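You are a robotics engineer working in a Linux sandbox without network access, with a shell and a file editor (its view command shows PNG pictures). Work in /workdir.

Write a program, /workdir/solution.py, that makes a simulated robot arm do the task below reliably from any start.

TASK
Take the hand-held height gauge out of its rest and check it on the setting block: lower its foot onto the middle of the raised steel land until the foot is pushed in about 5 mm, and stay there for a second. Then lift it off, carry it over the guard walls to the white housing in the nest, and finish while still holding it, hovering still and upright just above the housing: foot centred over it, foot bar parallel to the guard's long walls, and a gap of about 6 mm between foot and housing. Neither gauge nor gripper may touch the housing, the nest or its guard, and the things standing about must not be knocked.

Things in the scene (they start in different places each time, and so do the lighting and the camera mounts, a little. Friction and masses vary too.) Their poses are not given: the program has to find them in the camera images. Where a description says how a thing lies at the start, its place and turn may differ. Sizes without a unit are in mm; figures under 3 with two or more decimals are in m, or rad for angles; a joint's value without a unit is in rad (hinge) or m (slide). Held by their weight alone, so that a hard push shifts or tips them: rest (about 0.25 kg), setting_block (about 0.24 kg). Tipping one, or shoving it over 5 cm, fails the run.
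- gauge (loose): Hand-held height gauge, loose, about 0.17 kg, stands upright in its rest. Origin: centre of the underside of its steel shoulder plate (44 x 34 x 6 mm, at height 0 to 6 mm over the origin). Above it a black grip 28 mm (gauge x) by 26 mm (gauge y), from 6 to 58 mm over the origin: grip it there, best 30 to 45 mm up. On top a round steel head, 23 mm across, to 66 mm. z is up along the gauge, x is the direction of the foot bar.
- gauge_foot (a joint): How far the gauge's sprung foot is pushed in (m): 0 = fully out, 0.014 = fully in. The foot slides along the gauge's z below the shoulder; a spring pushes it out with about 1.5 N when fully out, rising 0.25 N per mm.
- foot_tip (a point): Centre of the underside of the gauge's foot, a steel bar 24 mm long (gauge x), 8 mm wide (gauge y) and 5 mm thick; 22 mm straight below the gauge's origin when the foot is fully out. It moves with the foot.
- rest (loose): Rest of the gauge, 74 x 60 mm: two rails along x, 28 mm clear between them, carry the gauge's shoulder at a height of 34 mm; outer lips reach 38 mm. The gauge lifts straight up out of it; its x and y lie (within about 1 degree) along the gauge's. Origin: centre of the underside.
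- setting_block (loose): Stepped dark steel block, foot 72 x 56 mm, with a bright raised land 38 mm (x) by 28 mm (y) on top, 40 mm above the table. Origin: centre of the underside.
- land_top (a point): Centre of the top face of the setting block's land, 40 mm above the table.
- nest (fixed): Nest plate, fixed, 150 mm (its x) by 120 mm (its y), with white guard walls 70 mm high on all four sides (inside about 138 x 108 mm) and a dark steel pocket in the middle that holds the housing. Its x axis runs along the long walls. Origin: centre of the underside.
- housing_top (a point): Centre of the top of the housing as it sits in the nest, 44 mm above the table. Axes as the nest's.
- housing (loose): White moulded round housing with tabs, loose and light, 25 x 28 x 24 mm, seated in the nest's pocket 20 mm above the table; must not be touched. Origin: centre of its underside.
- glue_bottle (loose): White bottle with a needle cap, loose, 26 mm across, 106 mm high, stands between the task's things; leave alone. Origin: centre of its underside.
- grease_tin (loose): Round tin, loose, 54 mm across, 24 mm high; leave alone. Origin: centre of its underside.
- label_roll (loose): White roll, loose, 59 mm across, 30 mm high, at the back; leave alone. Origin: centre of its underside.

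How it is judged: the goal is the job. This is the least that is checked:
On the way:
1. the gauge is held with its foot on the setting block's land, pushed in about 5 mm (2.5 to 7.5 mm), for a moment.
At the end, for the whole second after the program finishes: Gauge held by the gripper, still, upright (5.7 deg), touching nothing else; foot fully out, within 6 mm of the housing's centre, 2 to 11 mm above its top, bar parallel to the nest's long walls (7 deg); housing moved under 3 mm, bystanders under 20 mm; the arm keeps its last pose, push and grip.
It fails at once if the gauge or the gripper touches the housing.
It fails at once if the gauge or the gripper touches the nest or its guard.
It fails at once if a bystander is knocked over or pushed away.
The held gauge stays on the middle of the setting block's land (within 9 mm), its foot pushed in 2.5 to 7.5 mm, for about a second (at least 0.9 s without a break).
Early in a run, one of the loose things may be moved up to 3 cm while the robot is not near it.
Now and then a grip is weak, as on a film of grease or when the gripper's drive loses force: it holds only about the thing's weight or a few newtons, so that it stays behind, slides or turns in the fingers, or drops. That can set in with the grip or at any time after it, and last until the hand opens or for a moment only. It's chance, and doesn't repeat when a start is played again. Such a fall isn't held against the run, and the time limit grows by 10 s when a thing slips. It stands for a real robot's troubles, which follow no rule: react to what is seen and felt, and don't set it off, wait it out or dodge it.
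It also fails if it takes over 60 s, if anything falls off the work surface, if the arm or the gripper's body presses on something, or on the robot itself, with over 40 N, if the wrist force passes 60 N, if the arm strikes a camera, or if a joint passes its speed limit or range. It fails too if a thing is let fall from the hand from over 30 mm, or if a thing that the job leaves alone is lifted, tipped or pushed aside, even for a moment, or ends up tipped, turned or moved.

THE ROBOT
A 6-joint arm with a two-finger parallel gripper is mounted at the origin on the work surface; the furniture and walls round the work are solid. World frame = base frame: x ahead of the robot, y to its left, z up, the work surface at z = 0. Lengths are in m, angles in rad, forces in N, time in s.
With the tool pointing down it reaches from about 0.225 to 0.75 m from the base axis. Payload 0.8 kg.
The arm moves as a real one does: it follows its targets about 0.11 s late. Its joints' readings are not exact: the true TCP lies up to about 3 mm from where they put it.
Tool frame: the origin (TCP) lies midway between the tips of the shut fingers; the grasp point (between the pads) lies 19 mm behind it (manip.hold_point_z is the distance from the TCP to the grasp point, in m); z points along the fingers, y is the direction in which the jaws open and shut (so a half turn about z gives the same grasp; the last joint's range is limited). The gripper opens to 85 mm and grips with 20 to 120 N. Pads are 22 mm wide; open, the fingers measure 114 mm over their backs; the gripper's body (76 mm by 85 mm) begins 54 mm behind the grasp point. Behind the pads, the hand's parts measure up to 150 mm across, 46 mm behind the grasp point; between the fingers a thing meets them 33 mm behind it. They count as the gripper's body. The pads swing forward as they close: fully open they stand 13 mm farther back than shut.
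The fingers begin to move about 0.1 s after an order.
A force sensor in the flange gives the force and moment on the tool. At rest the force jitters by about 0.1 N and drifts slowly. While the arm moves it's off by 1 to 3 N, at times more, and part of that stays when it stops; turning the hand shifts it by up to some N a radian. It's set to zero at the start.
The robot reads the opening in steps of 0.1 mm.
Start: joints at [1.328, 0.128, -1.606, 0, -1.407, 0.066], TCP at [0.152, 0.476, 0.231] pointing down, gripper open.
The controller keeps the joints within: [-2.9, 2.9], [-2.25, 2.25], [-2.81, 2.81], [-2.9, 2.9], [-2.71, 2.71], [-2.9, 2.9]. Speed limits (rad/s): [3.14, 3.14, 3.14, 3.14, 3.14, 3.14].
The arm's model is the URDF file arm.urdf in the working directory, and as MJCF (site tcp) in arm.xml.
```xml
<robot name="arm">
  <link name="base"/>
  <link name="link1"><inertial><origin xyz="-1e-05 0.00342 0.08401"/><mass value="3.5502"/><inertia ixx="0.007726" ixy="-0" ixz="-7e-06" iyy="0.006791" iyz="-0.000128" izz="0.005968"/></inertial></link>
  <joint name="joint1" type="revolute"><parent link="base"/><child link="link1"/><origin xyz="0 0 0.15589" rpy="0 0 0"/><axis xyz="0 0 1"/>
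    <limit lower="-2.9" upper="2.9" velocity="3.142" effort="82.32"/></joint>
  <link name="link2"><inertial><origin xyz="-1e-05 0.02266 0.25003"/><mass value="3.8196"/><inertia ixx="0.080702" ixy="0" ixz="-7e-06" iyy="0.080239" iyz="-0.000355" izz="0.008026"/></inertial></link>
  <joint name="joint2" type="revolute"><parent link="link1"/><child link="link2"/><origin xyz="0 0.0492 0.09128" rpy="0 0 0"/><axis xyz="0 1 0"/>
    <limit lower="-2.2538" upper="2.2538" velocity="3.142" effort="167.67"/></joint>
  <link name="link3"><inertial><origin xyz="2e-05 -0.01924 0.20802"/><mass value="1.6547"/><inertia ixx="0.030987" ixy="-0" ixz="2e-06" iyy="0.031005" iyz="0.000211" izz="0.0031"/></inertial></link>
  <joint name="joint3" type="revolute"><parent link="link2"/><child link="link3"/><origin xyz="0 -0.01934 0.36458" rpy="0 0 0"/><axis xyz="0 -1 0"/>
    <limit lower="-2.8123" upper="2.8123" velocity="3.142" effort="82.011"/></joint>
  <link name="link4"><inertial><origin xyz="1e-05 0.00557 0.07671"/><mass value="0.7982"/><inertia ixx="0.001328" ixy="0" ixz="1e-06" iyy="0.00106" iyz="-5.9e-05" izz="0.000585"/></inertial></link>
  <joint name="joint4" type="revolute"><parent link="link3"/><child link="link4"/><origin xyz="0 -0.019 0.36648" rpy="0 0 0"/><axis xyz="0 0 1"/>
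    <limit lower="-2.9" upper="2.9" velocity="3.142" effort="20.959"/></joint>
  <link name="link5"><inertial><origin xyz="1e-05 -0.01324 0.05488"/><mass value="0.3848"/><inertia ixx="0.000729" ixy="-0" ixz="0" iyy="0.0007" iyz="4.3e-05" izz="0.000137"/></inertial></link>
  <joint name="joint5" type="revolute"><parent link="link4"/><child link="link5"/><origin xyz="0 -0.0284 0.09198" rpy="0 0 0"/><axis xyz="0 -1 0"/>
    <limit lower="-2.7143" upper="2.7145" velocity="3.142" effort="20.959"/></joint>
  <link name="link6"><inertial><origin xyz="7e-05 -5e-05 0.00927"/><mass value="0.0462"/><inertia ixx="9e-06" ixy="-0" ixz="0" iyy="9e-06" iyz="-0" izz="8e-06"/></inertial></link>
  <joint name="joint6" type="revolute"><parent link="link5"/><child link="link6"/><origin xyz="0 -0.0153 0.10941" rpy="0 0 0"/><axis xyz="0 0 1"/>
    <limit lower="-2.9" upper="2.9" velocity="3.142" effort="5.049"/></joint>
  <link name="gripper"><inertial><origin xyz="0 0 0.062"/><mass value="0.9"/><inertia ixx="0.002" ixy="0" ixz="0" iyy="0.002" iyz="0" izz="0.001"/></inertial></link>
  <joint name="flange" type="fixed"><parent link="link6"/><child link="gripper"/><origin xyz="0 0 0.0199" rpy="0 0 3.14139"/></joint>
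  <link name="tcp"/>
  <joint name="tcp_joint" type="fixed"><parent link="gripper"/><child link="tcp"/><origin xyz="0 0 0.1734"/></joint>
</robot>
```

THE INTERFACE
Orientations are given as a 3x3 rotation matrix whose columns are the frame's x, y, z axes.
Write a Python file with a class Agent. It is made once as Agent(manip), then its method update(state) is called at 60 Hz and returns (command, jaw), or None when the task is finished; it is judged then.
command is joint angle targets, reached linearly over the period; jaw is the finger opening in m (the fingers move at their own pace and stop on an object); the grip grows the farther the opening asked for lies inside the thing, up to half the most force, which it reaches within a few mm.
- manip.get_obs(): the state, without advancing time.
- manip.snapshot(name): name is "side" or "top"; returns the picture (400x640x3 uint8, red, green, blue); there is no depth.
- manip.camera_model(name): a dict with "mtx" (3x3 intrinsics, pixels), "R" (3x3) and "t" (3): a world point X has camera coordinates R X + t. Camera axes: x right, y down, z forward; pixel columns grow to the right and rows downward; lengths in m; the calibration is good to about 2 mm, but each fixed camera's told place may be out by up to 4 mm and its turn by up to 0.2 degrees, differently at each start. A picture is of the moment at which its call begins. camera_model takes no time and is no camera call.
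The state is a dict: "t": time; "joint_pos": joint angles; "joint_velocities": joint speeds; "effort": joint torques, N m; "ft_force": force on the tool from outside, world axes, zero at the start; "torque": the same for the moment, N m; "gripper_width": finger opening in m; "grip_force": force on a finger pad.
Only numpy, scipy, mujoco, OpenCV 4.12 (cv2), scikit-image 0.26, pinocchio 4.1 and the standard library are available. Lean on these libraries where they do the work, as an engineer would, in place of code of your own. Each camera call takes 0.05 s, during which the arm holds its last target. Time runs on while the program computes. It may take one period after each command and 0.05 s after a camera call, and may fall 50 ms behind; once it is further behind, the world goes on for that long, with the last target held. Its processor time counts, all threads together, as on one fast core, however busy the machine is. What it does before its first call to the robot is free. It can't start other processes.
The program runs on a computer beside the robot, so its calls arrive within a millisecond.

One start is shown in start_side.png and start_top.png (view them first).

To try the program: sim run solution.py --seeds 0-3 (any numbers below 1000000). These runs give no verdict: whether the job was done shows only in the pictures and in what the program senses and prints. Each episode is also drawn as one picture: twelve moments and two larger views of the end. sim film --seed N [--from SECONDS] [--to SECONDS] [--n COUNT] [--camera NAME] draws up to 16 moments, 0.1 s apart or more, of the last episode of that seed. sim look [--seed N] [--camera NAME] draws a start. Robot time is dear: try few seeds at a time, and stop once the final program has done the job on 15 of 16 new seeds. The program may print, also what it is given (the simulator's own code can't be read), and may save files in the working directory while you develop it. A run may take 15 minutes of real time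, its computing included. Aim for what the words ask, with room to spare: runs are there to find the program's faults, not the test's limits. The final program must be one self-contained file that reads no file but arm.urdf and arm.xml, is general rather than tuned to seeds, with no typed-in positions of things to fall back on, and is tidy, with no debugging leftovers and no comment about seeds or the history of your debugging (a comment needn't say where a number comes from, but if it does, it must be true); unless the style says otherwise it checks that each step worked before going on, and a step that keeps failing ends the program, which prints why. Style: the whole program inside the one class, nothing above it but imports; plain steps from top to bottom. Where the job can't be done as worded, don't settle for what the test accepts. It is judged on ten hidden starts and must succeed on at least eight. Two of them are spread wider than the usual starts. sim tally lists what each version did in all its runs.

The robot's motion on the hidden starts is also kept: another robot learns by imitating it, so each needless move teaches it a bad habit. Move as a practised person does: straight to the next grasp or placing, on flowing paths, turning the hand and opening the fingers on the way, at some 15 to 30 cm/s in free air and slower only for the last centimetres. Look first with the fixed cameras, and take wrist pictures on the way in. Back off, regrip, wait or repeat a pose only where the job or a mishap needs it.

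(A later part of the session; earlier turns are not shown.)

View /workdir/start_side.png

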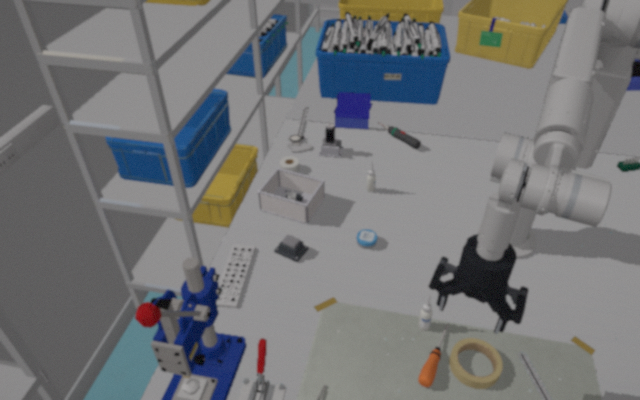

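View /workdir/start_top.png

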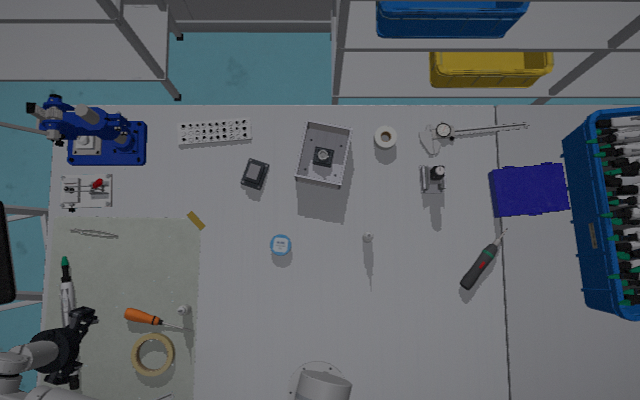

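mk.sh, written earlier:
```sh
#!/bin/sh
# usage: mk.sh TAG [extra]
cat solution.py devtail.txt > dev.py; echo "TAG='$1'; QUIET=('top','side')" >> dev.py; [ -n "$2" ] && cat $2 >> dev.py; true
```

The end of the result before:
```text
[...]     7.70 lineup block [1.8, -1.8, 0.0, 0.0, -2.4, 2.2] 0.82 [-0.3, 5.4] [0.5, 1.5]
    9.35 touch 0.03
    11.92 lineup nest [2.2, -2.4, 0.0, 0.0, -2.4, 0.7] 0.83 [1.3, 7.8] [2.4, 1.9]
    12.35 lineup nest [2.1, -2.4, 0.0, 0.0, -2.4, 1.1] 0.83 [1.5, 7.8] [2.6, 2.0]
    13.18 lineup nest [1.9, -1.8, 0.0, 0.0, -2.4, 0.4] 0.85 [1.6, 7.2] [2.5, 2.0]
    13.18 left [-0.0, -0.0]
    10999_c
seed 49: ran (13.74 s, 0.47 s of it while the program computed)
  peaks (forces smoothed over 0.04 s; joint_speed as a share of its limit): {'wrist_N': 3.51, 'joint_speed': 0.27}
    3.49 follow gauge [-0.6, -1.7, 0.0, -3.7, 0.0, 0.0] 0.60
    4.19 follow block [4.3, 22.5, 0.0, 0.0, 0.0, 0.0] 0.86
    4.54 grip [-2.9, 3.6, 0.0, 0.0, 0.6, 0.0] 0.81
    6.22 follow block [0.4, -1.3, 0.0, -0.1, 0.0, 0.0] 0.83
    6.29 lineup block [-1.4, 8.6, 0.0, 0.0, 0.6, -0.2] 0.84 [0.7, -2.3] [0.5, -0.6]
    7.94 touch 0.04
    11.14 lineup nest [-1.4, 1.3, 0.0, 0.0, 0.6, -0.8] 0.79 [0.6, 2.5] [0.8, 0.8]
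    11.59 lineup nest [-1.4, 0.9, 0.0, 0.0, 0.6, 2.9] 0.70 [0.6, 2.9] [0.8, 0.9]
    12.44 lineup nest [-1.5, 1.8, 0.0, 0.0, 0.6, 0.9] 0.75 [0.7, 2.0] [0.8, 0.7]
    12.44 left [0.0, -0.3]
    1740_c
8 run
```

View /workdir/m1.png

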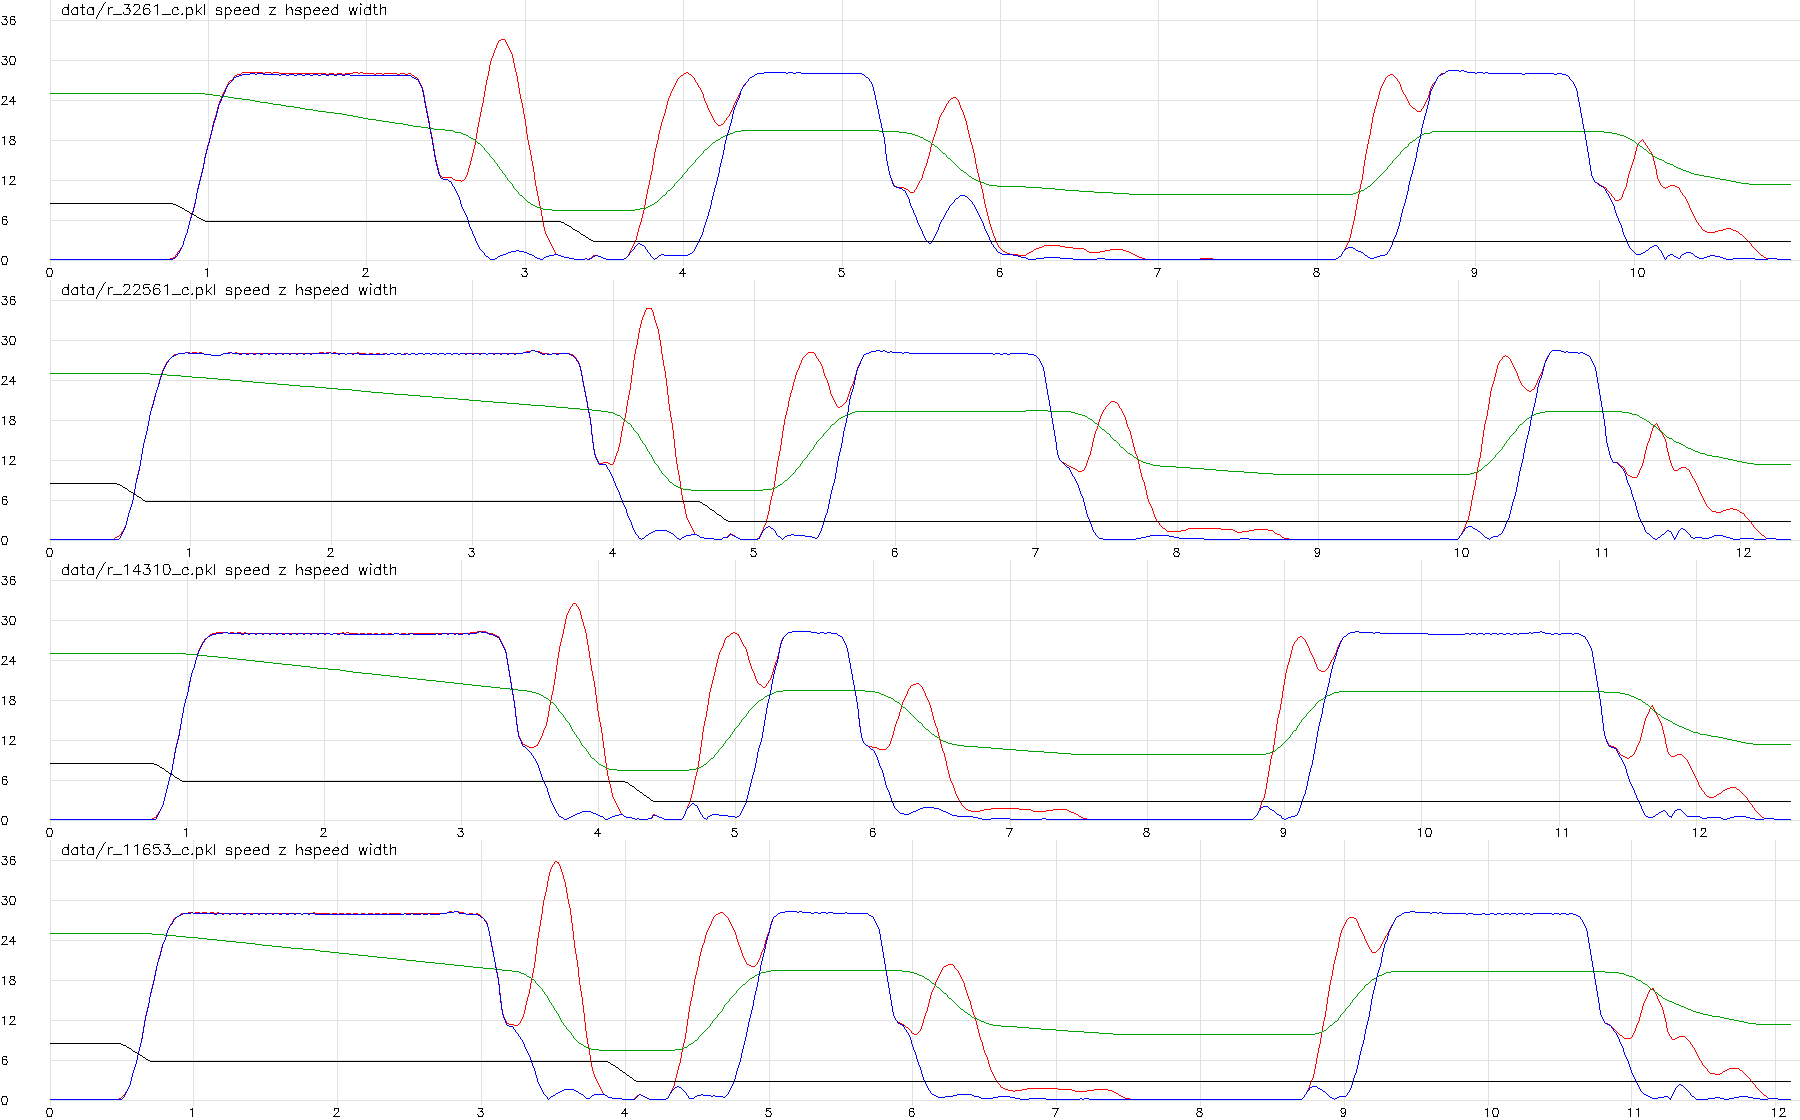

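```bash
cd /workdir && cat -n solution.py | sed -n 1,420p
```

```bash
cd /workdir && cat -n solution.py | sed -n 420,900p; cat mk.sh devtail.txt ed.py t2.py
```

```text
     1	import time
     2	
     3	import cv2
     4	import mujoco
     5	import numpy as np
     6	from scipy.spatial.transform import Rotation
     7	from skimage.feature import peak_local_max
     8	
     9	
    10	class Agent:
    11	    """Checks the height gauge on the setting block, then hovers it over the housing.
    12	
    13	    Things are found by drawing simple solids and moving them until they fit the picture.
    14	    The top camera gives their places. The side camera, which can see under the hand, follows
    15	    what has moved and lines the held gauge up. The foot's height is felt on the block.
    16	
    17	    The steps are generators: a bare yield waits one period, "yield True" asks for more
    18	    computing time. A hand pose is (x, y, z, yaw, pitch) of the grasp point. A seen pose is
    19	    (x, y, z, yaw, shift, slide), the last two being the gauge's offset along and down the pads.
    20	    """
    21	
    22	    PERIOD = 1 / 60
    23	    SPEED, TURN_SPEED, JOINT_SPEED, RAMP = 0.28, 1.2, 1.8, 0.4
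    24	    OPEN, SHUT = 0.058, 0.020
    25	    FIRM = 40.0                      # least pad force of a sound grip
    26	    RAILS, LAND, HOUSING = 0.034, 0.040, 0.044
    27	    GRIP_UP = 0.040                  # from the gauge's origin up to the grasp point
    28	    HANG = GRIP_UP + 0.023           # from the grasp point down to the foot tip
    29	    CARRY = 0.130 + HANG             # the foot clears the bottle and the guard
    30	    GATE = 0.050                     # room under the foot until the grip has been looked at
    31	    PRESS, GAP = 0.005, 0.006
    32	    BLUR = {"top": 0.5, "side": 1.1}
    33	    X, Y, Z, YAW, SHIFT, SLIDE = np.eye(6)
    34	
    35	    class Mishap(Exception):
    36	        """Something went wrong that a fresh grip may put right."""
    37	
    38	    class Failure(Exception):
    39	        """The job cannot go on."""
    40	
    41	    def __init__(self, manip):
    42	        cv2.setNumThreads(1)
    43	        self.models = self.build_models()
    44	        self.arm = mujoco.MjModel.from_xml_path("arm.xml")
    45	        self.kinematics = mujoco.MjData(self.arm)
    46	        self.manip = manip
    47	        self.cameras = {name: manip.camera_model(name) for name in ("top", "side")}
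    48	        self.state = manip.get_obs()
    49	        self.joints = np.array(self.state["joint_pos"])
    50	        self.origin, self.strokes, self.clock = self.hand(), [], 0.0
    51	        self.jaw, self.holding = self.state["gripper_width"], False
    52	        self.top, self.side = {}, {}            # each thing's pose, as each camera has it
    53	        self.backdrop = None                    # the side picture before the hand came in
    54	        self.stands = []                        # hand poses at which the gauge can be let go
    55	        self.grip_view = self.shift = None      # the present grip: its picture, and the gauge's offset
    56	        self.first_grip = None                  # the pads' direction and that offset, at the first grip
    57	        self.steps = self.job()
    58	
    59	    def update(self, state):
    60	        self.state = state
    61	        deadline = time.process_time() + (0.7 * self.PERIOD if self.strokes else 0.2)
    62	        try:
    63	            if self.holding and state["grip_force"] < self.FIRM:
    64	                self.steps.throw(self.Mishap("the grip went weak"))
    65	            while next(self.steps) and time.process_time() < deadline:
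    66	                pass
    67	        except StopIteration:
    68	            return None
    69	        except self.Failure as why:
    70	            print(f"Stopped: {why}")
    71	            return None
    72	        joints = self.solve(self.target(self.clock + self.PERIOD), self.joints)
    73	        haste = max(1.0, np.abs(joints - self.joints).max() / (self.JOINT_SPEED * self.PERIOD))
    74	        self.clock += self.PERIOD / haste
    75	        self.joints = self.joints + (joints - self.joints) / haste
    76	        return self.joints, self.jaw
    77	
    78	    # ---------------------------------------------------------------- the job
    79	
    80	    def job(self):
    81	        yield from self.survey()
    82	        for attempt in range(4):
    83	            try:
    84	                yield from self.recover() if attempt else self.reach()
    85	                yield from self.grip()
    86	                touch, slide = yield from self.check_on_block()
    87	                yield from self.hover(touch, slide)
    88	                return
    89	            except self.Mishap as why:
    90	                print(f"Mishap: {why}")
    91	                self.holding = False
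    92	        raise self.Failure("four tries ended in a mishap")
    93	
    94	    def survey(self):
    95	        """Find the block, the gauge and the nest in both cameras."""
    96	        top, side = self.picture("top").mean(2), self.picture("side")
    97	        self.backdrop = side.max(2)
    98	        spots = self.busy_spots(top)
    99	        for name in ("block", "gauge", "nest"):
   100	            self.top[name], quality = yield from self.search(top, name, spots)
   101	            self.note('top', name, self.top[name], quality)
   102	            if quality < 0.45:
   103	                raise self.Failure(f"the {name} was not found")
   104	            spots = [spot for spot in spots if self.apart(spot, self.top[name]) > 0.05]
   105	            self.side[name], quality = yield from self.locate("side", side.mean(2), name, self.top[name], 6)
   106	            self.note('side', name, self.side[name]-self.top[name], quality)
   107	        # The cameras differ by much the same everywhere; a side fit that strays from that is replaced.
   108	        usual = np.median([self.side[name] - self.top[name] for name in self.top], axis=0)
   109	        for name, pose in self.top.items():
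   110	            if (np.abs(self.side[name] - pose - usual)[:2] > [0.0045, 0.012]).any():
   111	                self.note('replaced', name)
   112	                self.side[name] = pose + usual
   113	
   114	    def reach(self):
   115	        """Bring the hand down around the gauge in its rest."""
   116	        self.jaw = self.OPEN
   117	        height = self.RAILS + self.GRIP_UP
   118	        yield from self.approach("gauge", "gauge", height + 0.075)
   119	        self.go(xy=self.top["gauge"], z=height, yaw=self.facing(self.top["gauge"], self.top["gauge"][3]))
   120	        self.stands[:1] = [self.aim()]
   121	        yield from self.arrive()
   122	
   123	    def grip(self):
   124	        """Close along the gauge's x axis, which shows the hand broadside to the side camera."""
   125	        self.jaw = self.SHUT
   126	        yield
   127	        yield from self.follow("block", "top", self.picture("top"))
   128	        yield from self.close()
   129	        self.holding = True
   130	        self.grip_view, self.shift = (self.picture("side"), self.hand()), None
   131	
   132	    def check_on_block(self):
   133	        """Press the foot in on the land for a second; returns the hand's height at first touch and the slide seen."""
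   134	        expected = self.LAND + self.HANG
   135	        picture, hand = yield from self.approach("block", "nest", expected + self.GATE, meanwhile=self.learn_grip())
   136	        place, slide = yield from self.line_up("block", picture, hand, 0.007)
   137	        self.go(xy=place, z=expected + 0.008)
   138	        self.stands[1:] = [self.aim() - [0, 0, 0.008, 0, 0]]
   139	        touch = yield from self.feel_land(0.008 + self.PRESS)
   140	        self.note('touch', (touch-expected)*1e3)
   141	        if touch > expected + 0.0035:
   142	            raise self.Mishap("the gauge hangs lower than it was gripped")
   143	        if abs(touch - self.PRESS - self.aim()[2]) > 0.001:
   144	            self.go(z=touch - self.PRESS)
   145	            yield from self.arrive()
   146	        yield from self.wait(1.0)
   147	        return touch, slide
   148	
   149	    def hover(self, touch, slide):
   150	        """Carry the gauge over the guard and hold it just above the housing."""
   151	        def look():
   152	            return self.line_up("nest", self.picture("side"), self.hand(), 0.004 + slide / 2)
   153	
   154	        height = touch + self.HOUSING - self.LAND + self.GAP
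   155	        yield from self.travel(self.top["nest"], self.top["nest"][3], height + self.GATE)
   156	        place, _ = yield from look()
   157	        self.go(xy=place, z=height + 0.015)
   158	        yield from self.arrive(0.3)
   159	        place, _ = yield from look()
   160	        self.go(xy=place, z=height)
   161	        for _ in range(3):
   162	            yield from self.arrive(-0.1)
   163	            place, _ = yield from look()
   164	            self.note('left', (place-self.aim()[:2])*1e3)
   165	            if self.apart(place, self.aim()) < 0.003:
   166	                return
   167	            self.go(xy=place)
   168	        raise self.Failure("the foot would not settle over the housing")
   169	
   170	    def approach(self, name, turned_like, height, meanwhile=()):
   171	        """Come in over a loose thing and see where it is now; returns the side picture and the hand's pose."""
   172	        yield from self.travel(self.top[name], self.top[turned_like][3], height, meanwhile)
   173	        picture, hand = self.picture("side"), self.hand()
   174	        if (yield from self.follow(name, "side", picture)):
   175	            return picture, hand
   176	        from_above = yield from self.clear_view(self.top[name])
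   177	        if not (yield from self.follow(name, "top", from_above)):
   178	            raise self.Failure(f"the {name} is no longer to be seen")
   179	        yield from self.travel(self.top[name], self.top[turned_like][3], height)
   180	        return self.picture("side"), self.hand()
   181	
   182	    def close(self):
   183	        self.jaw = self.SHUT
   184	        yield from self.wait(0.7, until=lambda: self.state["grip_force"] > 1.25 * self.FIRM)
   185	        if self.empty():
   186	            raise self.Mishap("the fingers closed on nothing")
   187	
   188	    def empty(self):
   189	        return self.state["gripper_width"] < self.SHUT + 0.0015
   190	
   191	    def feel_land(self, depth):
   192	        """Creep down by `depth` at most; returns the height from which the force followed the foot's spring."""
   193	        yield from self.arrive(0.15)
   194	        span = depth / 0.015
   195	        self.stroke([0, 0, -depth, 0, 0], span, 0.1)
   196	        yield from self.wait(0.3)
   197	        heights, forces, touch = [], [], None
   198	        for _ in range(round(span / self.PERIOD)):
   199	            heights.append(self.hand()[2])
   200	            forces.append(self.state["ft_force"][2])
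   201	            touch = self.spring_onset(np.array(heights), np.array(forces))
   202	            if forces[-1] > forces[0] + 8 or (touch and touch - heights[-1] > self.PRESS + 0.001):
   203	                break
   204	            yield
   205	        self.brake(0.1)
   206	        if touch is None:
   207	            raise self.Mishap("the foot's spring was not felt on the land")
   208	        return touch
   209	
   210	    @staticmethod
   211	    def spring_onset(heights, forces):
   212	        """The height from which the spring's law explains the forces, or None."""
   213	        if len(heights) < 15:
   214	            return None
   215	        onsets = (heights[2:-4] + heights[3:-3]) / 2
   216	        pressed = onsets[:, None] - heights
   217	        left = np.vstack([forces, forces - (pressed > 0) * (1.5 + 250 * pressed)])
   218	        errors = np.var(left[:, 1:] - 0.6 * left[:, :-1], axis=1)  # discounts the sensor's slow wander
   219	        return onsets[errors.argmin() - 1] if errors.min() < 0.8 * errors[0] else None
   220	
   221	    # ---------------------------------------------------------------- after a mishap
   222	
   223	    def recover(self):
   224	        """Get the open hand around the standing gauge again."""
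   225	        self.brake()
   226	        on_land = len(self.stands) > 1 and self.apart(self.aim(), self.stands[1]) < 0.01
   227	        stand = self.stands[1 if on_land else 0]
   228	        if not self.empty():
   229	            yield from self.put_back(stand, 0.0 if on_land else 0.004)
   230	        lost, self.jaw = self.empty(), self.OPEN
   231	        yield from self.wait(0.2)
   232	        if lost and not (yield from self.stayed_behind(stand)):
   233	            yield from self.fetch()
   234	        else:
   235	            self.go(xy=stand, yaw=stand[3])
   236	            if not (yield from self.lower(stand[2], 0.08)):
   237	                yield from self.fetch()
   238	
   239	    def put_back(self, stand, drop):
   240	        """Carry the slipping gauge gently to the stand and lower it until `drop` is left."""
   241	        if self.apart(self.aim(), stand) > 0.01:
   242	            delay = max(self.go(z=self.CARRY + 0.02, speed=0.15) - 0.7, 0)
   243	        else:
   244	            delay = 0
   245	        self.go(xy=stand, yaw=stand[3], delay=delay)
   246	        yield from self.learn_grip()
   247	        yield from self.arrive(0.2, until=self.empty)
   248	        for room, speed in ((drop + 0.015, 0.2), (drop, 0.02)):
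   249	            if self.empty() or self.aim()[2] < stand[2] + room:
   250	                continue
   251	            seen, _ = yield from self.see_held(self.picture("side"), self.hand(), self.shift, self.SLIDE, -6, 45)
   252	            height = stand[2] + max(seen[5], 0) + room
   253	            self.note('putback', seen[5]*1e3, self.hand()[2]*1e3)
   254	            if height < self.aim()[2] and not (yield from self.lower(height, speed)):
   255	                break
   256	        self.brake()
   257	
   258	    def stayed_behind(self, stand):
   259	        """Whether the gauge, having left the fingers, is still upright on the stand."""
   260	        if np.linalg.norm((self.aim() - stand)[:3]) > 0.08:
   261	            return False
   262	        self.go(xy=stand, z=stand[2] + 0.085, yaw=stand[3])
   263	        yield from self.arrive()
   264	        image = self.picture("side").max(2)
   265	        pose, quality = yield from self.locate("side", image, "standing", np.r_[stand[:4], 0, 0], 5, [0])
   266	        self.note('stayed', pose-np.r_[stand[:4],0,0], quality)
   267	        return quality > 0.45
   268	
   269	    def fetch(self):
   270	        """Look for the lost gauge with the arm out of the way, and go to it."""
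   271	        lost_at = self.aim()
   272	        top, side = (yield from self.clear_view(lost_at)), self.picture("side")
   273	        spots = [spot for spot in self.busy_spots(top.mean(2))
   274	                 if self.apart(spot, lost_at) < 0.3 and self.apart(spot, self.top["nest"]) > 0.06]
   275	        in_rest, upright = yield from self.search(top.mean(2), "gauge", spots)
   276	        lying, fallen = yield from self.search(top.mean(2), "flat", spots)
   277	        self.note('lost', in_rest, upright, lying, fallen)
   278	        if max(upright, fallen) < 0.5:
   279	            raise self.Failure("the lost gauge was not found")
   280	        if upright > fallen:
   281	            self.side["gauge"], self.top["gauge"] = self.side["gauge"] + in_rest - self.top["gauge"], in_rest
   282	            return (yield from self.reach())
   283	        fits = []
   284	        for name in ("flat", "on edge"):
   285	            for turn in (0, np.pi):
   286	                pose, from_top = yield from self.locate("top", top.mean(2), name, lying + turn * self.YAW, 8)
   287	                _, from_side = yield from self.locate("side", side.mean(2), name, pose, 7, [0])
   288	                fits.append((from_top + from_side, pose))
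   289	                self.note('fit', name, pose, from_top, from_side)
   290	        if not (yield from self.follow("block", "top", top)):
   291	            yield from self.follow("block", "side", side)
   292	        yield from self.stand_up(max(fits, key=lambda fit: fit[0])[1])
   293	
   294	    def stand_up(self, lying):
   295	        """Take the lying gauge with a leaning hand, stand it on the land and straighten the hand."""
   296	        pick, above, sense = yield from self.plan_stand_up(lying)
   297	        self.jaw = 0.046
   298	        self.go(z=0.07, delay=self.go(xy=pick, yaw=pick[3], pitch=pick[4]) - 0.3)
   299	        yield from self.arrive(0.3)
   300	        if not (yield from self.lower(pick[2], 0.06)):
   301	            raise self.Failure("something is in the way of the fallen gauge")
   302	        yield from self.close()
   303	
   304	        # The shoulder holds the gauge's foot end up, by more when it lies on edge.
   305	        flat = self.state["gripper_width"] > 0.0264
   306	        dip, axis_height = (0.073, 0.0143) if flat else (0.145, 0.0166)
   307	        off_axis = sense * (self.aim()[2] - axis_height) * self.turned(above[3])[:2, 0]
   308	        rise = self.go(z=self.CARRY)
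   309	        across = self.go(xy=above[:2] - off_axis, yaw=above[3], pitch=above[4] - sense * dip, delay=rise - 0.5)
   310	        self.go(z=self.LAND + self.HANG + 0.020, delay=rise + across - 0.8, speed=0.15)
   311	        try:
   312	            yield from self.arrive(0.3, until=self.empty)
   313	            if self.empty():
   314	                raise self.Mishap("the gauge fell again")
   315	            touch = yield from self.feel_land(0.035)
   316	            self.note('stood', (touch-self.LAND-self.HANG)*1e3, flat)
   317	        except self.Mishap:
   318	            if self.empty():
   319	                raise
   320	            raise self.Failure("the fallen gauge could not be stood on the land")
   321	        self.go(z=touch - 0.0005)
   322	        yield from self.arrive(-0.1)
   323	        for self.jaw in np.linspace(self.state["gripper_width"] - 0.003, self.OPEN, 24):
   324	            yield
   325	        self.go(xy=above, z=self.LAND + self.HANG - 0.002, pitch=0)
   326	        if not flat:
   327	            self.go(yaw=self.facing(above, above[3]), delay=0.6)
   328	        self.stands[1:] = [self.aim()]
   329	        yield from self.arrive()
   330	
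   331	    def plan_stand_up(self, lying):
   332	        """Choose the lean and the swing that ask least of the joints and keep the wrist over the bench."""
   333	        land, here, plans = self.top["block"][:2], self.aim(), []
   334	        for sense in (1, -1):
   335	            yaw = lying[3] + np.pi * (sense < 0)
   336	            yaw = here[3] + (yaw - here[3] + np.pi) % (2 * np.pi) - np.pi
   337	            for lean in (0.7, 0.5, 0.3):
   338	                pick = np.r_[lying[:2], 0.026, yaw, sense * lean]
   339	                lifted = np.r_[pick[:2], self.CARRY, pick[3:]]
   340	                if not self.room_for(pick):
   341	                    continue
   342	                for turn in np.arange(-6, 7) * np.pi / 6:
   343	                    above = np.r_[land, self.CARRY, yaw + turn, sense * (lean - np.pi / 2)]
   344	                    wrist = land + 0.285 * self.turned(*above[3:])[:2, 2]
   345	                    if 0.3 < np.linalg.norm(wrist) < 0.62 and abs(wrist[1]) < 0.38:
   346	                        down = np.r_[land, self.LAND + self.HANG, above[3:]]
   347	                        effort = self.rehearse([lifted, pick, lifted, above, down, down * [1, 1, 1, 1, 0]])
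   348	                        plans.append((effort - 15 * lean, pick, above, sense))
   349	                        yield True
   350	        effort, *plan = min(plans, key=lambda p: p[0], default=(np.inf,))
   351	        self.note('plan', effort, len(plans), *plan)
   352	        if effort == np.inf:
   353	            raise self.Failure("the hand cannot get at the fallen gauge")
   354	        return plan
   355	
   356	    def room_for(self, pose):
   357	        """Whether the half-open hand at this pose stays clear of the nest, the block and the rest."""
   358	        hand = self.models["held"]["corners"][self.models["held"]["loose"] == 0]
   359	        hand = hand + 0.010 * np.sign(hand) * [0, 1, 0]
   360	        hand = np.vstack([hand, (hand + np.roll(hand, 2, axis=0)) / 2]) @ self.turned(*pose[3:]).T + pose[:3]
   361	        sizes = {"nest": (0.083, 0.068, 0.078), "block": (0.032, 0.027, 0.040), "gauge": (0.037, 0.034, 0.040)}
   362	        return not any((np.abs((hand - self.top[name][:3]) @ self.turned(self.top[name][3])) < size).all(1).any()
   363	                       for name, size in sizes.items())
   364	
   365	    def lower(self, height, speed):
   366	        """Go down to the height; stops and returns False if something is met on the way."""
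   367	        limit = self.state["ft_force"][2] + 7
   368	        self.go(z=height, speed=speed)
   369	        yield from self.arrive(until=lambda: self.state["ft_force"][2] > limit)
   370	        self.brake(0.05)
   371	        return self.state["ft_force"][2] <= limit
   372	
   373	    def clear_view(self, place):
   374	        """Swing the arm away from the place; returns a top picture."""
   375	        bearing = np.arctan2(place[1], place[0])
   376	        bearing -= np.copysign(0.85, bearing)
   377	        rise = self.go(z=self.CARRY + 0.03)
   378	        self.go(xy=0.4 * self.turned(bearing)[:2, 0], pitch=0, delay=max(rise - 0.6, 0))
   379	        yield from self.arrive()
   380	        return self.picture("top")
   381	
   382	    # ---------------------------------------------------------------- looking
   383	
   384	    def picture(self, camera):
   385	        return np.float32(self.manip.snapshot(camera))
   386	
   387	    def follow(self, name, camera, picture):
   388	        """Allow for the thing having been moved since it was last seen."""
   389	        last = (self.side if camera == "side" else self.top)[name]
   390	        pose, quality = yield from self.locate(camera, picture.mean(2), name, last, 15)
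   391	        moved = pose - last
   392	        self.note('follow', name, moved, quality)
   393	        noise, least_quality = ([0.003, 0.0065, 1, 0.2], 0.45) if camera == "side" else ([0.002, 0.002, 1, 0.2], 0.6)
   394	        if (np.abs(moved[:4]) < noise).all():
   395	            return quality > 0.3
   396	        if quality > least_quality:
   397	            moved[3] *= abs(moved[3]) > 0.1
   398	            self.top[name], self.side[name] = self.top[name] + moved, self.side[name] + moved
   399	        return quality > least_quality
   400	
   401	    def learn_grip(self):
   402	        """Measure how far off the middle of the pads the gauge was gripped."""
   403	        if self.shift is None:
   404	            seen, quality = yield from self.see_held(*self.grip_view, 0.0, self.SHIFT, -12, 12)
   405	            self.note('grip', seen-np.r_[self.grip_view[1][:4],0,0], quality)
   406	            self.shift = seen[4]
   407	            self.first_grip = self.first_grip or (self.turned(seen[3])[:2, 0], self.shift)
   408	
   409	    def line_up(self, name, picture, hand, most_slide):
   410	        """Where the hand must be for the foot to be over the thing, and how far the gauge seems to have slid."""
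   411	        seen, quality = yield from self.see_held(picture, hand, self.shift, self.SLIDE, -6, 45)
   412	        if quality < 0.4:
   413	            raise self.Mishap("the gauge cannot be seen in the hand")
   414	        if seen[5] > most_slide:
   415	            raise self.Mishap(f"the gauge has slid {1000 * seen[5]:.0f} mm in the fingers")
   416	        # The gauge's offset at the first grip was the top camera's error along the pads.
   417	        along, first_shift = self.first_grip
   418	        by_top = self.top[name][:2] + first_shift * along
   419	        differ = self.side[name][:2] - (seen - np.r_[hand, 0])[:2] - by_top
   420	        # The side camera is sharp across its line of sight, but not along it. Rows are weighted by 1 / error.
```

```text
   420	        # The side camera is sharp across its line of sight, but not along it. Rows are weighted by 1 / error.
   421	        sight = (by_top - self.eye("side")[:2]) / self.apart(by_top, self.eye("side"))
   422	        rows = np.array([[-sight[1], sight[0]], sight, along, [-along[1], along[0]]])
   423	        wanted = np.array([rows[0] @ differ, np.clip(sight @ differ, -0.006, 0.006), 0, 0])
   424	        errors = np.array([1.0, 3.0, 1.8, 5.0])
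   425	        change = np.linalg.lstsq(rows / errors[:, None], wanted / errors, rcond=None)[0]
   426	        self.note('lineup', name, seen-np.r_[hand[:4],0,0], quality, differ*1e3, change*1e3)
   427	        return by_top + change - self.shift * self.turned(self.aim()[3])[:2, 0], seen[5]
   428	
   429	    def see_held(self, picture, hand, shift, axis, least, most):
   430	        """Fit the hand and the gauge in it, the gauge being free along one axis by so many mm."""
   431	        image = picture.max(2)
   432	        _, pose = self.match("side", image, "held", np.r_[hand[:4], shift, 0], 7)
   433	        poses = [pose + offset / 1000 * axis for offset in range(least, most + 1, 3)]
   434	        pose = yield from self.best(self.comparison("side", image, "held", poses[-1], self.backdrop), poses)
   435	        misfit = self.comparison("side", image, "held", pose, self.backdrop)
   436	        return (yield from self.refine(misfit, pose, 0.001 * np.array([self.X, self.Y, axis])))
   437	
   438	    def busy_spots(self, image):
   439	        """The places within reach that show the most contrast in the top picture."""
   440	        detail = cv2.GaussianBlur(image, (0, 0), 2) - cv2.GaussianBlur(image, (0, 0), 6)
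   441	        peaks = peak_local_max(cv2.GaussianBlur(detail ** 2, (0, 0), 7), min_distance=8)
   442	        spots = [np.r_[self.unproject("top", (u, v), 0.03)[:2], 0, 0, 0, 0] for v, u in peaks]
   443	        return [s for s in spots if 0.23 < np.hypot(s[0], s[1]) < 0.76 and abs(s[1]) < 1.7 * s[0]][:18]
   444	
   445	    def search(self, image, name, spots):
   446	        """Try the model on every spot in the top picture, then fit it to the likeliest ones."""
   447	        reach, guesses, fits = 20 if name == "nest" else 13, [], []
   448	        for spot in spots:
   449	            tries = [self.match("top", image, name, spot + yaw * self.YAW, reach) for yaw in np.arange(9) * np.pi / 9]
   450	            guesses.append(max(tries, key=lambda t: t[0]))
   451	            if guesses[-1][0] > 0.65:
   452	                break
   453	            yield True
   454	        for _, guess in sorted(guesses, key=lambda t: -t[0])[:5]:
   455	            for turn in (0, np.pi / 2):
   456	                fits.append((yield from self.locate("top", image, name, guess + turn * self.YAW, 6, range(-28, 29, 7))))
   457	            if max(quality for _, quality in fits) > 0.52:
   458	                break
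   459	        return max(fits, key=lambda fit: fit[1], default=(None, 0))
   460	
   461	    def locate(self, camera, image, name, guess, reach, turns=(-10, 0, 10)):
   462	        """Fit a thing that is within `reach` pixels of the guess; returns its pose and the fit's quality."""
   463	        tries = []
   464	        for turn in np.radians(turns):
   465	            tries.append(self.match(camera, image, name, guess + turn * self.YAW, reach))
   466	            yield True
   467	        poses = [pose for _, pose in sorted(tries, key=lambda t: -t[0])[:4]]
   468	        misfit = self.comparison(camera, image, name, poses[0])
   469	        steps = np.array([0.0008 * self.X, 0.0008 * self.Y, 0.02 * self.YAW])
   470	        pose, explained = yield from self.refine(misfit, (yield from self.best(misfit, poses)), steps)
   471	        return pose, (explained + self.match(camera, image, name, pose, 1)[0]) / 2
   472	
   473	    def match(self, camera, image, name, pose, reach):
   474	        """Slide the model, drawn in its usual shades, over the picture; returns score and pose."""
   475	        window = self.window(camera, name, pose)
   476	        drawn = self.models[name]["shades"][self.draw(camera, name, pose, window, 2)]
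   477	        drawn = cv2.GaussianBlur(cv2.resize(drawn, window[2:], interpolation=cv2.INTER_AREA), (0, 0), 0.7)
   478	        seen = self.crop(image, window, reach)
   479	        scores = (cv2.matchTemplate(seen, drawn, cv2.TM_CCOEFF_NORMED)
   480	                  + cv2.matchTemplate(self.edges(seen), self.edges(drawn), cv2.TM_CCOEFF_NORMED))
   481	        _, score, _, at = cv2.minMaxLoc(scores / 2)
   482	        middle = pose[:3] + [0, 0, 0.04]
   483	        moved = self.unproject(camera, self.project(camera, middle) + at - reach, middle[2]) - middle
   484	        return score, pose + np.r_[moved[:2], 0, 0, 0, 0]
   485	
   486	    def comparison(self, camera, image, name, near, backdrop=None):
   487	        """A function of the pose: picture minus drawing, each face taking the shade that suits it."""
   488	        window, count, fine = self.window(camera, name, near), len(self.models[name]["shades"]), 3
   489	        w, h = window[2:]
   490	        cell = count * np.add.outer(np.arange(h * fine) // fine * w, np.arange(w * fine) // fine)
   491	        seen = self.edges(self.crop(image, window)).ravel()
   492	
   493	        def misfit(pose=None):
   494	            if pose is None:
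   495	                return seen
   496	            cover = np.bincount((cell + self.draw(camera, name, pose, window, fine)).ravel(), minlength=h * w * count)
   497	            cover = cv2.GaussianBlur(np.float32(cover).reshape(h, w, count) / fine ** 2, (0, 0), self.BLUR[camera])
   498	            if backdrop is not None:
   499	                cover = np.dstack([cover, cover[..., 0] * self.crop(backdrop, window) / 100])
   500	            basis = self.edges(cover).reshape(h * w, -1)
   501	            shades = np.linalg.solve(basis.T @ basis + 0.01 * np.eye(basis.shape[1]), basis.T @ seen)
   502	            return seen - basis @ np.float32(shades)
   503	        return misfit
   504	
   505	    @staticmethod
   506	    def best(misfit, poses):
   507	        errors = []
   508	        for pose in poses:
   509	            errors.append(np.abs(misfit(pose)).sum())
   510	            yield True
   511	        return poses[np.argmin(errors)]
   512	
   513	    @staticmethod
   514	    def refine(misfit, pose, steps):
   515	        """Robust Gauss-Newton, in slices so that the arm moves on; returns pose and share explained."""
   516	        for _ in range(8):
   517	            error, slope = misfit(pose), []
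   518	            for step in steps:
   519	                slope.append((misfit(pose + step) - misfit(pose - step)) / 2)
   520	                yield True
   521	            weighted = slope / (1 + (error / 7) ** 2)
   522	            move = np.clip(-1.3 * np.linalg.lstsq(weighted @ np.transpose(slope), weighted @ error, rcond=None)[0], -4, 4)
   523	            pose = pose + move @ steps
   524	            if abs(move).max() < 0.15:
   525	                break
   526	        return pose, 1 - error.var() / misfit().var()
   527	
   528	    def draw(self, camera, name, pose, window, fine):
   529	        """A picture of the model's face labels, `fine` times finer than the camera's."""
   530	        model = self.models[name]
   531	        eye = (self.eye(camera) - pose[:3]) @ self.turned(pose[3])
   532	        pixels = self.project(camera, self.corners(name, pose))
   533	        pixels = np.rint(((pixels - window[:2] + 0.5) * fine - 0.5) * 16).astype(np.int32)
   534	        order = np.argsort(model["layers"] - np.linalg.norm(model["centres"] - eye[:2], axis=1) / 10, kind="stable")
   535	        facing = (model["normals"] * (eye - model["anchors"])).sum(1) >= 0
   536	        labels = np.zeros((window[3] * fine, window[2] * fine), np.uint8)
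   537	        for i in order[facing[order]]:
   538	            cv2.fillConvexPoly(labels, cv2.convexHull(pixels[model["spans"][i]]), model["labels"][i], cv2.LINE_8, 4)
   539	        return labels
   540	
   541	    def corners(self, name, pose):
   542	        model = self.models[name]
   543	        corners = model["corners"] + np.outer(model["loose"], [pose[4], 0, -pose[5]])
   544	        return corners @ self.turned(pose[3]).T + pose[:3]
   545	
   546	    def window(self, camera, name, pose):
   547	        pixels = self.project(camera, self.corners(name, pose))
   548	        low, high = np.floor(pixels.min(0)) - 4, np.ceil(pixels.max(0)) + 4
   549	        return tuple(int(v) for v in (*low, *(high - low)))
   550	
   551	    @staticmethod
   552	    def crop(image, window, pad=0):
   553	        u, v, w, h = window
   554	        return cv2.getRectSubPix(image, (w + 2 * pad, h + 2 * pad), (u + (w - 1) / 2, v + (h - 1) / 2))
   555	
   556	    @staticmethod
   557	    def edges(image):
   558	        """Plays down shadows and uneven light."""
   559	        return image - 0.9 * cv2.GaussianBlur(image, (0, 0), 2.5)
   560	
   561	    def eye(self, camera):
   562	        return -self.cameras[camera]["R"].T @ self.cameras[camera]["t"]
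   563	
   564	    def project(self, camera, points):
   565	        model = self.cameras[camera]
   566	        pixels = (points @ model["R"].T + model["t"]) @ model["mtx"].T
   567	        return pixels[..., :2] / pixels[..., 2:]
   568	
   569	    def unproject(self, camera, pixel, z):
   570	        model, eye = self.cameras[camera], self.eye(camera)
   571	        ray = model["R"].T @ np.linalg.solve(model["mtx"], [*pixel, 1])
   572	        return eye + ray * (z - eye[2]) / ray[2]
   573	
   574	    # ---------------------------------------------------------------- moving
   575	
   576	    def travel(self, thing, yaw, height, meanwhile=()):
   577	        """Up, across and down to `height` in one arc; returns as the hand comes in over the thing."""
   578	        near = self.apart(self.aim(), thing) < 0.02
   579	        summit = height if near else self.CARRY
   580	        delay = max(self.go(z=summit) - self.RAMP, 0) if self.aim()[2] < summit else 0
   581	        across = delay + self.go(xy=thing, yaw=self.facing(thing, yaw), z=summit, delay=delay)
   582	        self.go(z=height, delay=across - 0.3)
   583	        over = self.clock + across - 0.25
   584	        yield from meanwhile
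   585	        yield from self.wait(over - self.clock)
   586	
   587	    def facing(self, place, yaw):
   588	        """The nearest hand yaw that puts the jaws along `yaw` and, at that place, is in the last joint's range."""
   589	        here = self.aim()[3]
   590	        nearest = here + (yaw - here) % np.pi - np.pi / 2
   591	        last_joint = np.arctan2(place[1], place[0]) + 0.07 - nearest
   592	        return nearest + (np.pi * np.sign(last_joint) if abs(last_joint) > 2.8 else 0)
   593	
   594	    def go(self, xy=None, z=None, yaw=None, pitch=None, delay=0.0, speed=SPEED):
   595	        """Add a stroke that ends at the given values; returns how long it takes."""
   596	        aim = self.aim()
   597	        wanted = [*(aim if xy is None else xy)[:2], z, yaw, pitch]
   598	        change = np.array([0 if w is None else w - a for w, a in zip(wanted, aim)])
   599	        span = max(np.linalg.norm(change[:3]) / speed, np.linalg.norm(change[3:]) / self.TURN_SPEED, 0.3)
   600	        ramp = min(span, self.RAMP)
   601	        self.stroke(change, span, ramp, delay)
   602	        return span + ramp
   603	
   604	    def stroke(self, change, span, ramp, delay=0.0):
   605	        """Strokes are spells of steady speed with soft ends; where they overlap, they blend."""
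   606	        start = self.clock + delay
   607	        self.strokes.append((np.array(change) / span, start, start + span, ramp))
   608	
   609	    def brake(self, ramp=0.2):
   610	        here = self.target(self.clock)
   611	        speed = (here - self.target(self.clock - 0.001)) / 0.001
   612	        self.origin, self.strokes = here - speed * ramp / 2, [(speed, self.clock - ramp, self.clock, ramp)]
   613	
   614	    def target(self, when):
   615	        def eased(t, ramp):
   616	            within = min(max(t, 0), ramp)
   617	            return within / 2 - ramp / (2 * np.pi) * np.sin(np.pi * within / ramp) + max(t - ramp, 0)
   618	        return self.origin + sum(speed * (eased(when - start, ramp) - eased(when - stop, ramp))
   619	                                 for speed, start, stop, ramp in self.strokes)
   620	
   621	    def aim(self):
   622	        """Where the strokes will leave the hand."""
   623	        return self.origin + sum(speed * (stop - start) for speed, start, stop, _ in self.strokes)
   624	
   625	    def arrive(self, early=0.0, until=lambda: False):
   626	        yield from self.wait(max(stop + ramp for _, _, stop, ramp in self.strokes) - early - self.clock, until)
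   627	
   628	    def wait(self, seconds, until=lambda: False):
   629	        end = self.clock + seconds
   630	        while self.clock < end and not until():
   631	            yield
   632	
   633	    def rehearse(self, poses):
   634	        """How far the joints would move through the poses; infinite if they cannot."""
   635	        joints, effort = self.joints, 0.0
   636	        for start, end in zip([self.aim(), *poses], poses):
   637	            for pose in np.linspace(start, end, 13)[1:]:
   638	                before, joints = joints, self.solve(pose, joints)
   639	                effort += np.abs(joints - before).max()
   640	                if (np.abs(joints) > self.arm.jnt_range[:, 1] - 0.15).any() or np.abs(joints - before).max() > 0.6:
   641	                    return np.inf
   642	        return effort
   643	
   644	    def hand(self):
   645	        """The hand's pose as the joints read it."""
   646	        point, axes = self.forward(self.state["joint_pos"])
   647	        return np.r_[point, np.arctan2(axes[0, 1], -axes[1, 1]), np.arctan2(-axes[2, 0], -axes[2, 2])]
   648	
   649	    def forward(self, joints):
   650	        self.kinematics.qpos[:] = joints
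   651	        mujoco.mj_kinematics(self.arm, self.kinematics)
   652	        mujoco.mj_comPos(self.arm, self.kinematics)
   653	        axes = self.kinematics.site_xmat[0].reshape(3, 3).copy()
   654	        return self.kinematics.site_xpos[0] - self.manip.hold_point_z * axes[:, 2], axes
   655	
   656	    def solve(self, pose, joints):
   657	        wanted, jacobian = self.turned(*pose[3:]) * [1, -1, -1], np.zeros((6, 6))
   658	        for _ in range(2):
   659	            point, axes = self.forward(joints)
   660	            mujoco.mj_jac(self.arm, self.kinematics, jacobian[:3], jacobian[3:], point, self.arm.site_bodyid[0])
   661	            error = np.r_[pose[:3] - point, Rotation.from_matrix(wanted @ axes.T).as_rotvec()]
   662	            joints = joints + np.linalg.solve(jacobian.T @ jacobian + 1e-5 * np.eye(6), jacobian.T @ error)
   663	        return joints
   664	
   665	    @staticmethod
   666	    def turned(yaw, pitch=0.0):
   667	        c, s, cp, sp = np.cos(yaw), np.sin(yaw), np.cos(pitch), np.sin(pitch)
   668	        return np.array([[c * cp, -s, c * sp], [s * cp, c, s * sp], [-sp, 0, cp]])
   669	
   670	    @staticmethod
   671	    def apart(a, b):
   672	        return np.hypot(a[0] - b[0], a[1] - b[1])
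   673	
   674	    # ---------------------------------------------------------------- shapes (mm)
   675	
   676	    @staticmethod
   677	    def build_models():
   678	        """A model is a list of convex pieces: (corners, outward normal, drawing layer, label, shade, loose)."""
   679	        both, any_side = (1, -1), np.zeros(3)
   680	
   681	        def box(lx, ly, x=0, y=0):
   682	            return np.array([[1, 1], [-1, 1], [-1, -1], [1, -1]]) * [lx / 2, ly / 2] + [x, y]
   683	
   684	        def disc(diameter):
   685	            angles = np.arange(12) * np.pi / 6
   686	            return np.c_[np.cos(angles), np.sin(angles)] * diameter / 2
   687	
   688	        def upright(outline, *heights):
   689	            return np.array([[x, y, z] for z in heights for x, y in outline], float)
   690	
   691	        def link(profile, width, side):
   692	            return np.array([[x, side * y, z] for y, z in profile for x in (-width / 2, width / 2)], float)
   693	
   694	        def prisms(*parts):
   695	            pieces = []
   696	            for n, (outline, bottom, top, layer, shade) in enumerate(parts):
   697	                centre = outline.mean(0)
   698	                walls = zip(outline, np.roll(outline, -1, 0)) if len(outline) == 4 else ()
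   699	                for i, (a, b) in enumerate(walls):
   700	                    pieces.append((upright([a, b], bottom, top), centre, np.r_[(a + b) / 2 - centre, 0], layer, (n, i % 2), shade / 2, 0))
   701	                if len(outline) > 4:
   702	                    pieces.append((upright(outline, bottom, top), centre, any_side, layer, (n, 0), shade / 2, 0))
   703	                pieces.append((upright(outline, top), centre, np.array([0, 0, 1]), layer, (n, 2), shade, 0))
   704	            return pieces
   705	
   706	        def lumps(*parts, loose=0):
   707	            shades = {"black": 0.2, "pad": 0.35, "steel": 0.55, "plate": 0.6, "head": 0.7, "wrist": 0.6}
   708	            return [(points, points.mean(0)[:2].round(6), any_side, layer, look, shades[look], loose) for points, layer, look in parts]
   709	
   710	        def model(pieces):
   711	            points, centres, normals, layers, keys, shades, loose = zip(*pieces)
   712	            looks = dict(zip(keys, shades))
   713	            sizes = [len(p) for p in points]
   714	            return {"corners": np.vstack(points) / 1000, "loose": np.repeat(loose, sizes),
   715	                    "spans": [slice(end - size, end) for size, end in zip(sizes, np.cumsum(sizes))],
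   716	                    "anchors": np.array([p[0] for p in points]) / 1000, "normals": np.array(normals),
   717	                    "centres": np.array(centres) / 1000, "layers": np.array(layers),
   718	                    "labels": [1 + list(looks).index(key) for key in keys], "shades": np.float32([1, *looks.values()])}
   719	
   720	        in_rest = prisms((box(74, 60), 0, 5, 0, 0.95),
   721	                         *[(box(62, 10, y=s * 19), 5, 34, 1, 0.75) for s in both],
   722	                         *[(box(61, 5, y=s * 26.5), 5, 38, 1, 1.0) for s in both],
   723	                         (box(44, 34), 34, 40, 2, 0.85), (box(26, 23), 40, 92, 3, 0.15), (disc(23), 92, 100, 4, 1.05))
   724	        block = prisms((box(72, 56), 0, 7, 0, 0.35), (box(48, 38), 7, 30, 1, 0.35), (box(38, 28), 30, 40, 2, 0.95))
   725	        nest = prisms((box(150, 120), 0, 12, 0, 0.95), (box(46, 50), 12, 21, 1, 0.3), (disc(26), 21, 44, 1, 1.0),
   726	                      *[(box(148, 4, y=s * 56.5), 12, 70, 1, 1.05) for s in both],
   727	                      *[(box(4, 109, x=s * 72), 12, 70, 1, 1.05) for s in both])
   728	        # The held gauge and the hand, in the hand's axes and from the grasp point.
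   729	        gauge = lumps((upright(box(8, 24), -62, -57), 0, "steel"), (upright(box(8, 8), -57, -40), 0, "steel"),
   730	                      (upright(box(34, 44), -40, -34), 0, "steel"), (upright(box(34, 44), -34), 0, "plate"),
   731	                      (upright(box(23, 26), -34, 18), 1, "black"), (upright(disc(23), 18, 26), 1, "head"), loose=1)
   732	        hand = lumps(*[part for s in both for part in (
   733	            (upright(box(19, 6.4, y=s * 17.2), -16, 26), 1, "pad"),
   734	            (upright(box(10, 5.5, y=s * 23.2), -16, 26), 1, "black"),
   735	            (upright(box(19, 28, y=s * 28), 26, 31), 1, "black"),
   736	            (link([(34, 26), (42, 26), (63, 71), (63, 78), (52, 78)], 21, s), 1, "black"),
   737	            (link([(30, 79), (52, 79), (52, 81), (30, 81)], 21, s), 1, "black"),
   738	            (link([(14, 31), (24, 31), (22, 88), (6, 88)], 25, s), 1, "black"),
   739	            (link([(0, 59), (14, 59), (34, 79), (34, 103), (0, 103)], 27, s), 2, "black"))],
   740	            (np.vstack([upright(disc(44), 81), upright(disc(73), 103, 153)]), 3, "black"),
   741	            (upright(disc(36), 153, 175), 3, "wrist"))
   742	        # The fallen gauge, its head towards +x.
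   743	        flat = prisms((box(5, 24, x=-59.5), 14, 22, 0, 0.8), (box(17, 7, x=-48.5), 14, 21, 0, 0.7),
   744	                      (box(6, 44, x=-37), 0, 34, 0, 0.9), (box(52, 26, x=-8), 2, 27, 0, 0.2), (box(8, 20, x=22), 3, 22, 0, 0.8))
   745	        on_edge = prisms((box(5, 8, x=-58), 13, 37, 0, 0.8), (box(17, 7, x=-48), 20, 27, 0, 0.7),
   746	                         (box(6, 34, x=-36), 0, 44, 0, 0.9), (box(52, 24, x=-7), 4, 31, 0, 0.2), (box(8, 20, x=23), 3, 24, 0, 0.8))
   747	        return {"gauge": model(in_rest), "block": model(block), "nest": model(nest), "held": model(gauge + hand),
   748	                "standing": model(gauge), "flat": model(flat), "on edge": model(on_edge)}
#!/bin/sh
# usage: mk.sh TAG [extra]
cat solution.py devtail.txt > dev.py; echo "TAG='$1'; QUIET=('top','side')" >> dev.py; [ -n "$2" ] && cat $2 >> dev.py; true


import pickle, os
Base = Agent
class Agent(Base):
    def __init__(self, manip):
        self.log=[]; self.pics=[]; self.notes=[]
        super().__init__(manip)
    def note(self,*a):
        def f(x):
            if isinstance(x,np.ndarray): return str((x*[1e3,1e3,1e3,57.3,1e3,1e3] if len(x)==6 else x).round(1).tolist())
            return f'{x:.2f}' if isinstance(x,(float,np.floating)) else str(x)
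        self.notes.append((self.state['t'],)+a)
        if a[0] not in QUIET: print(f"{self.state['t']:.2f}",*map(f,a))
    def picture(self,camera):
        im=super().picture(camera); self.pics.append((camera,np.uint8(im),self.state['t'],self.hand())); return im
    def update(self,state):
        r=super().update(state)
        self.log.append(dict(state,pose=self.target(self.clock),hand=self.hand(),jaw=self.jaw,holding=self.holding))
        if r is None or len(self.log)%600==0:
            name=f"{abs(self.cameras['top']['t'][0])*1e6:.0f}_{TAG}"
            pickle.dump(dict(log=self.log,pics=self.pics,cams=self.cameras,notes=self.notes,top=getattr(self,'top',0),side=getattr(self,'side',0)),open(f'data/r_{name}.pkl','wb'))
            if r is None: print(name)
        return r
QUIET=()
s=open('/workdir/solution.py').read()
def rep(a,b):
    global s
    assert s.count(a)==1,(a,s.count(a)); s=s.replace(a,b)
def between(a,b,new):
    global s
    i=s.index(a); j=s.index(b,i); s=s[:i]+new+s[j:]
def save(): open('/workdir/solution.py','w').write(s)
from off import *
import sys,time
ref=pickle.load(open('ref.pkl','rb')); c=starts()['8240'][0]; a=agent(c); R=[]
for i in range(100):
    t=np.float32(cv2.imread(f'looks/top_{i}.png')).mean(2); spots=a.busy_spots(t); row=[]; t0=time.process_time()
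    for k in ('block','gauge','nest'):
        p,q=run(a.search(t,k,spots)); spots=[s for s in spots if np.linalg.norm((s-p)[:2])>.05]
        d=np.linalg.norm((p[:2]-ref[i][k][:2]))*1e3; dy=(np.degrees(p[3]-ref[i][k][3])+90)%180-90; row+=[q*100,d,abs(dy)]
        if d>2 or abs(dy)>3.5: print(i,k,round(d,1),round(dy,1),q)
    R.append(row+[time.process_time()-t0])
print(np.percentile(R,[0,5,50,95,100],axis=0))
```

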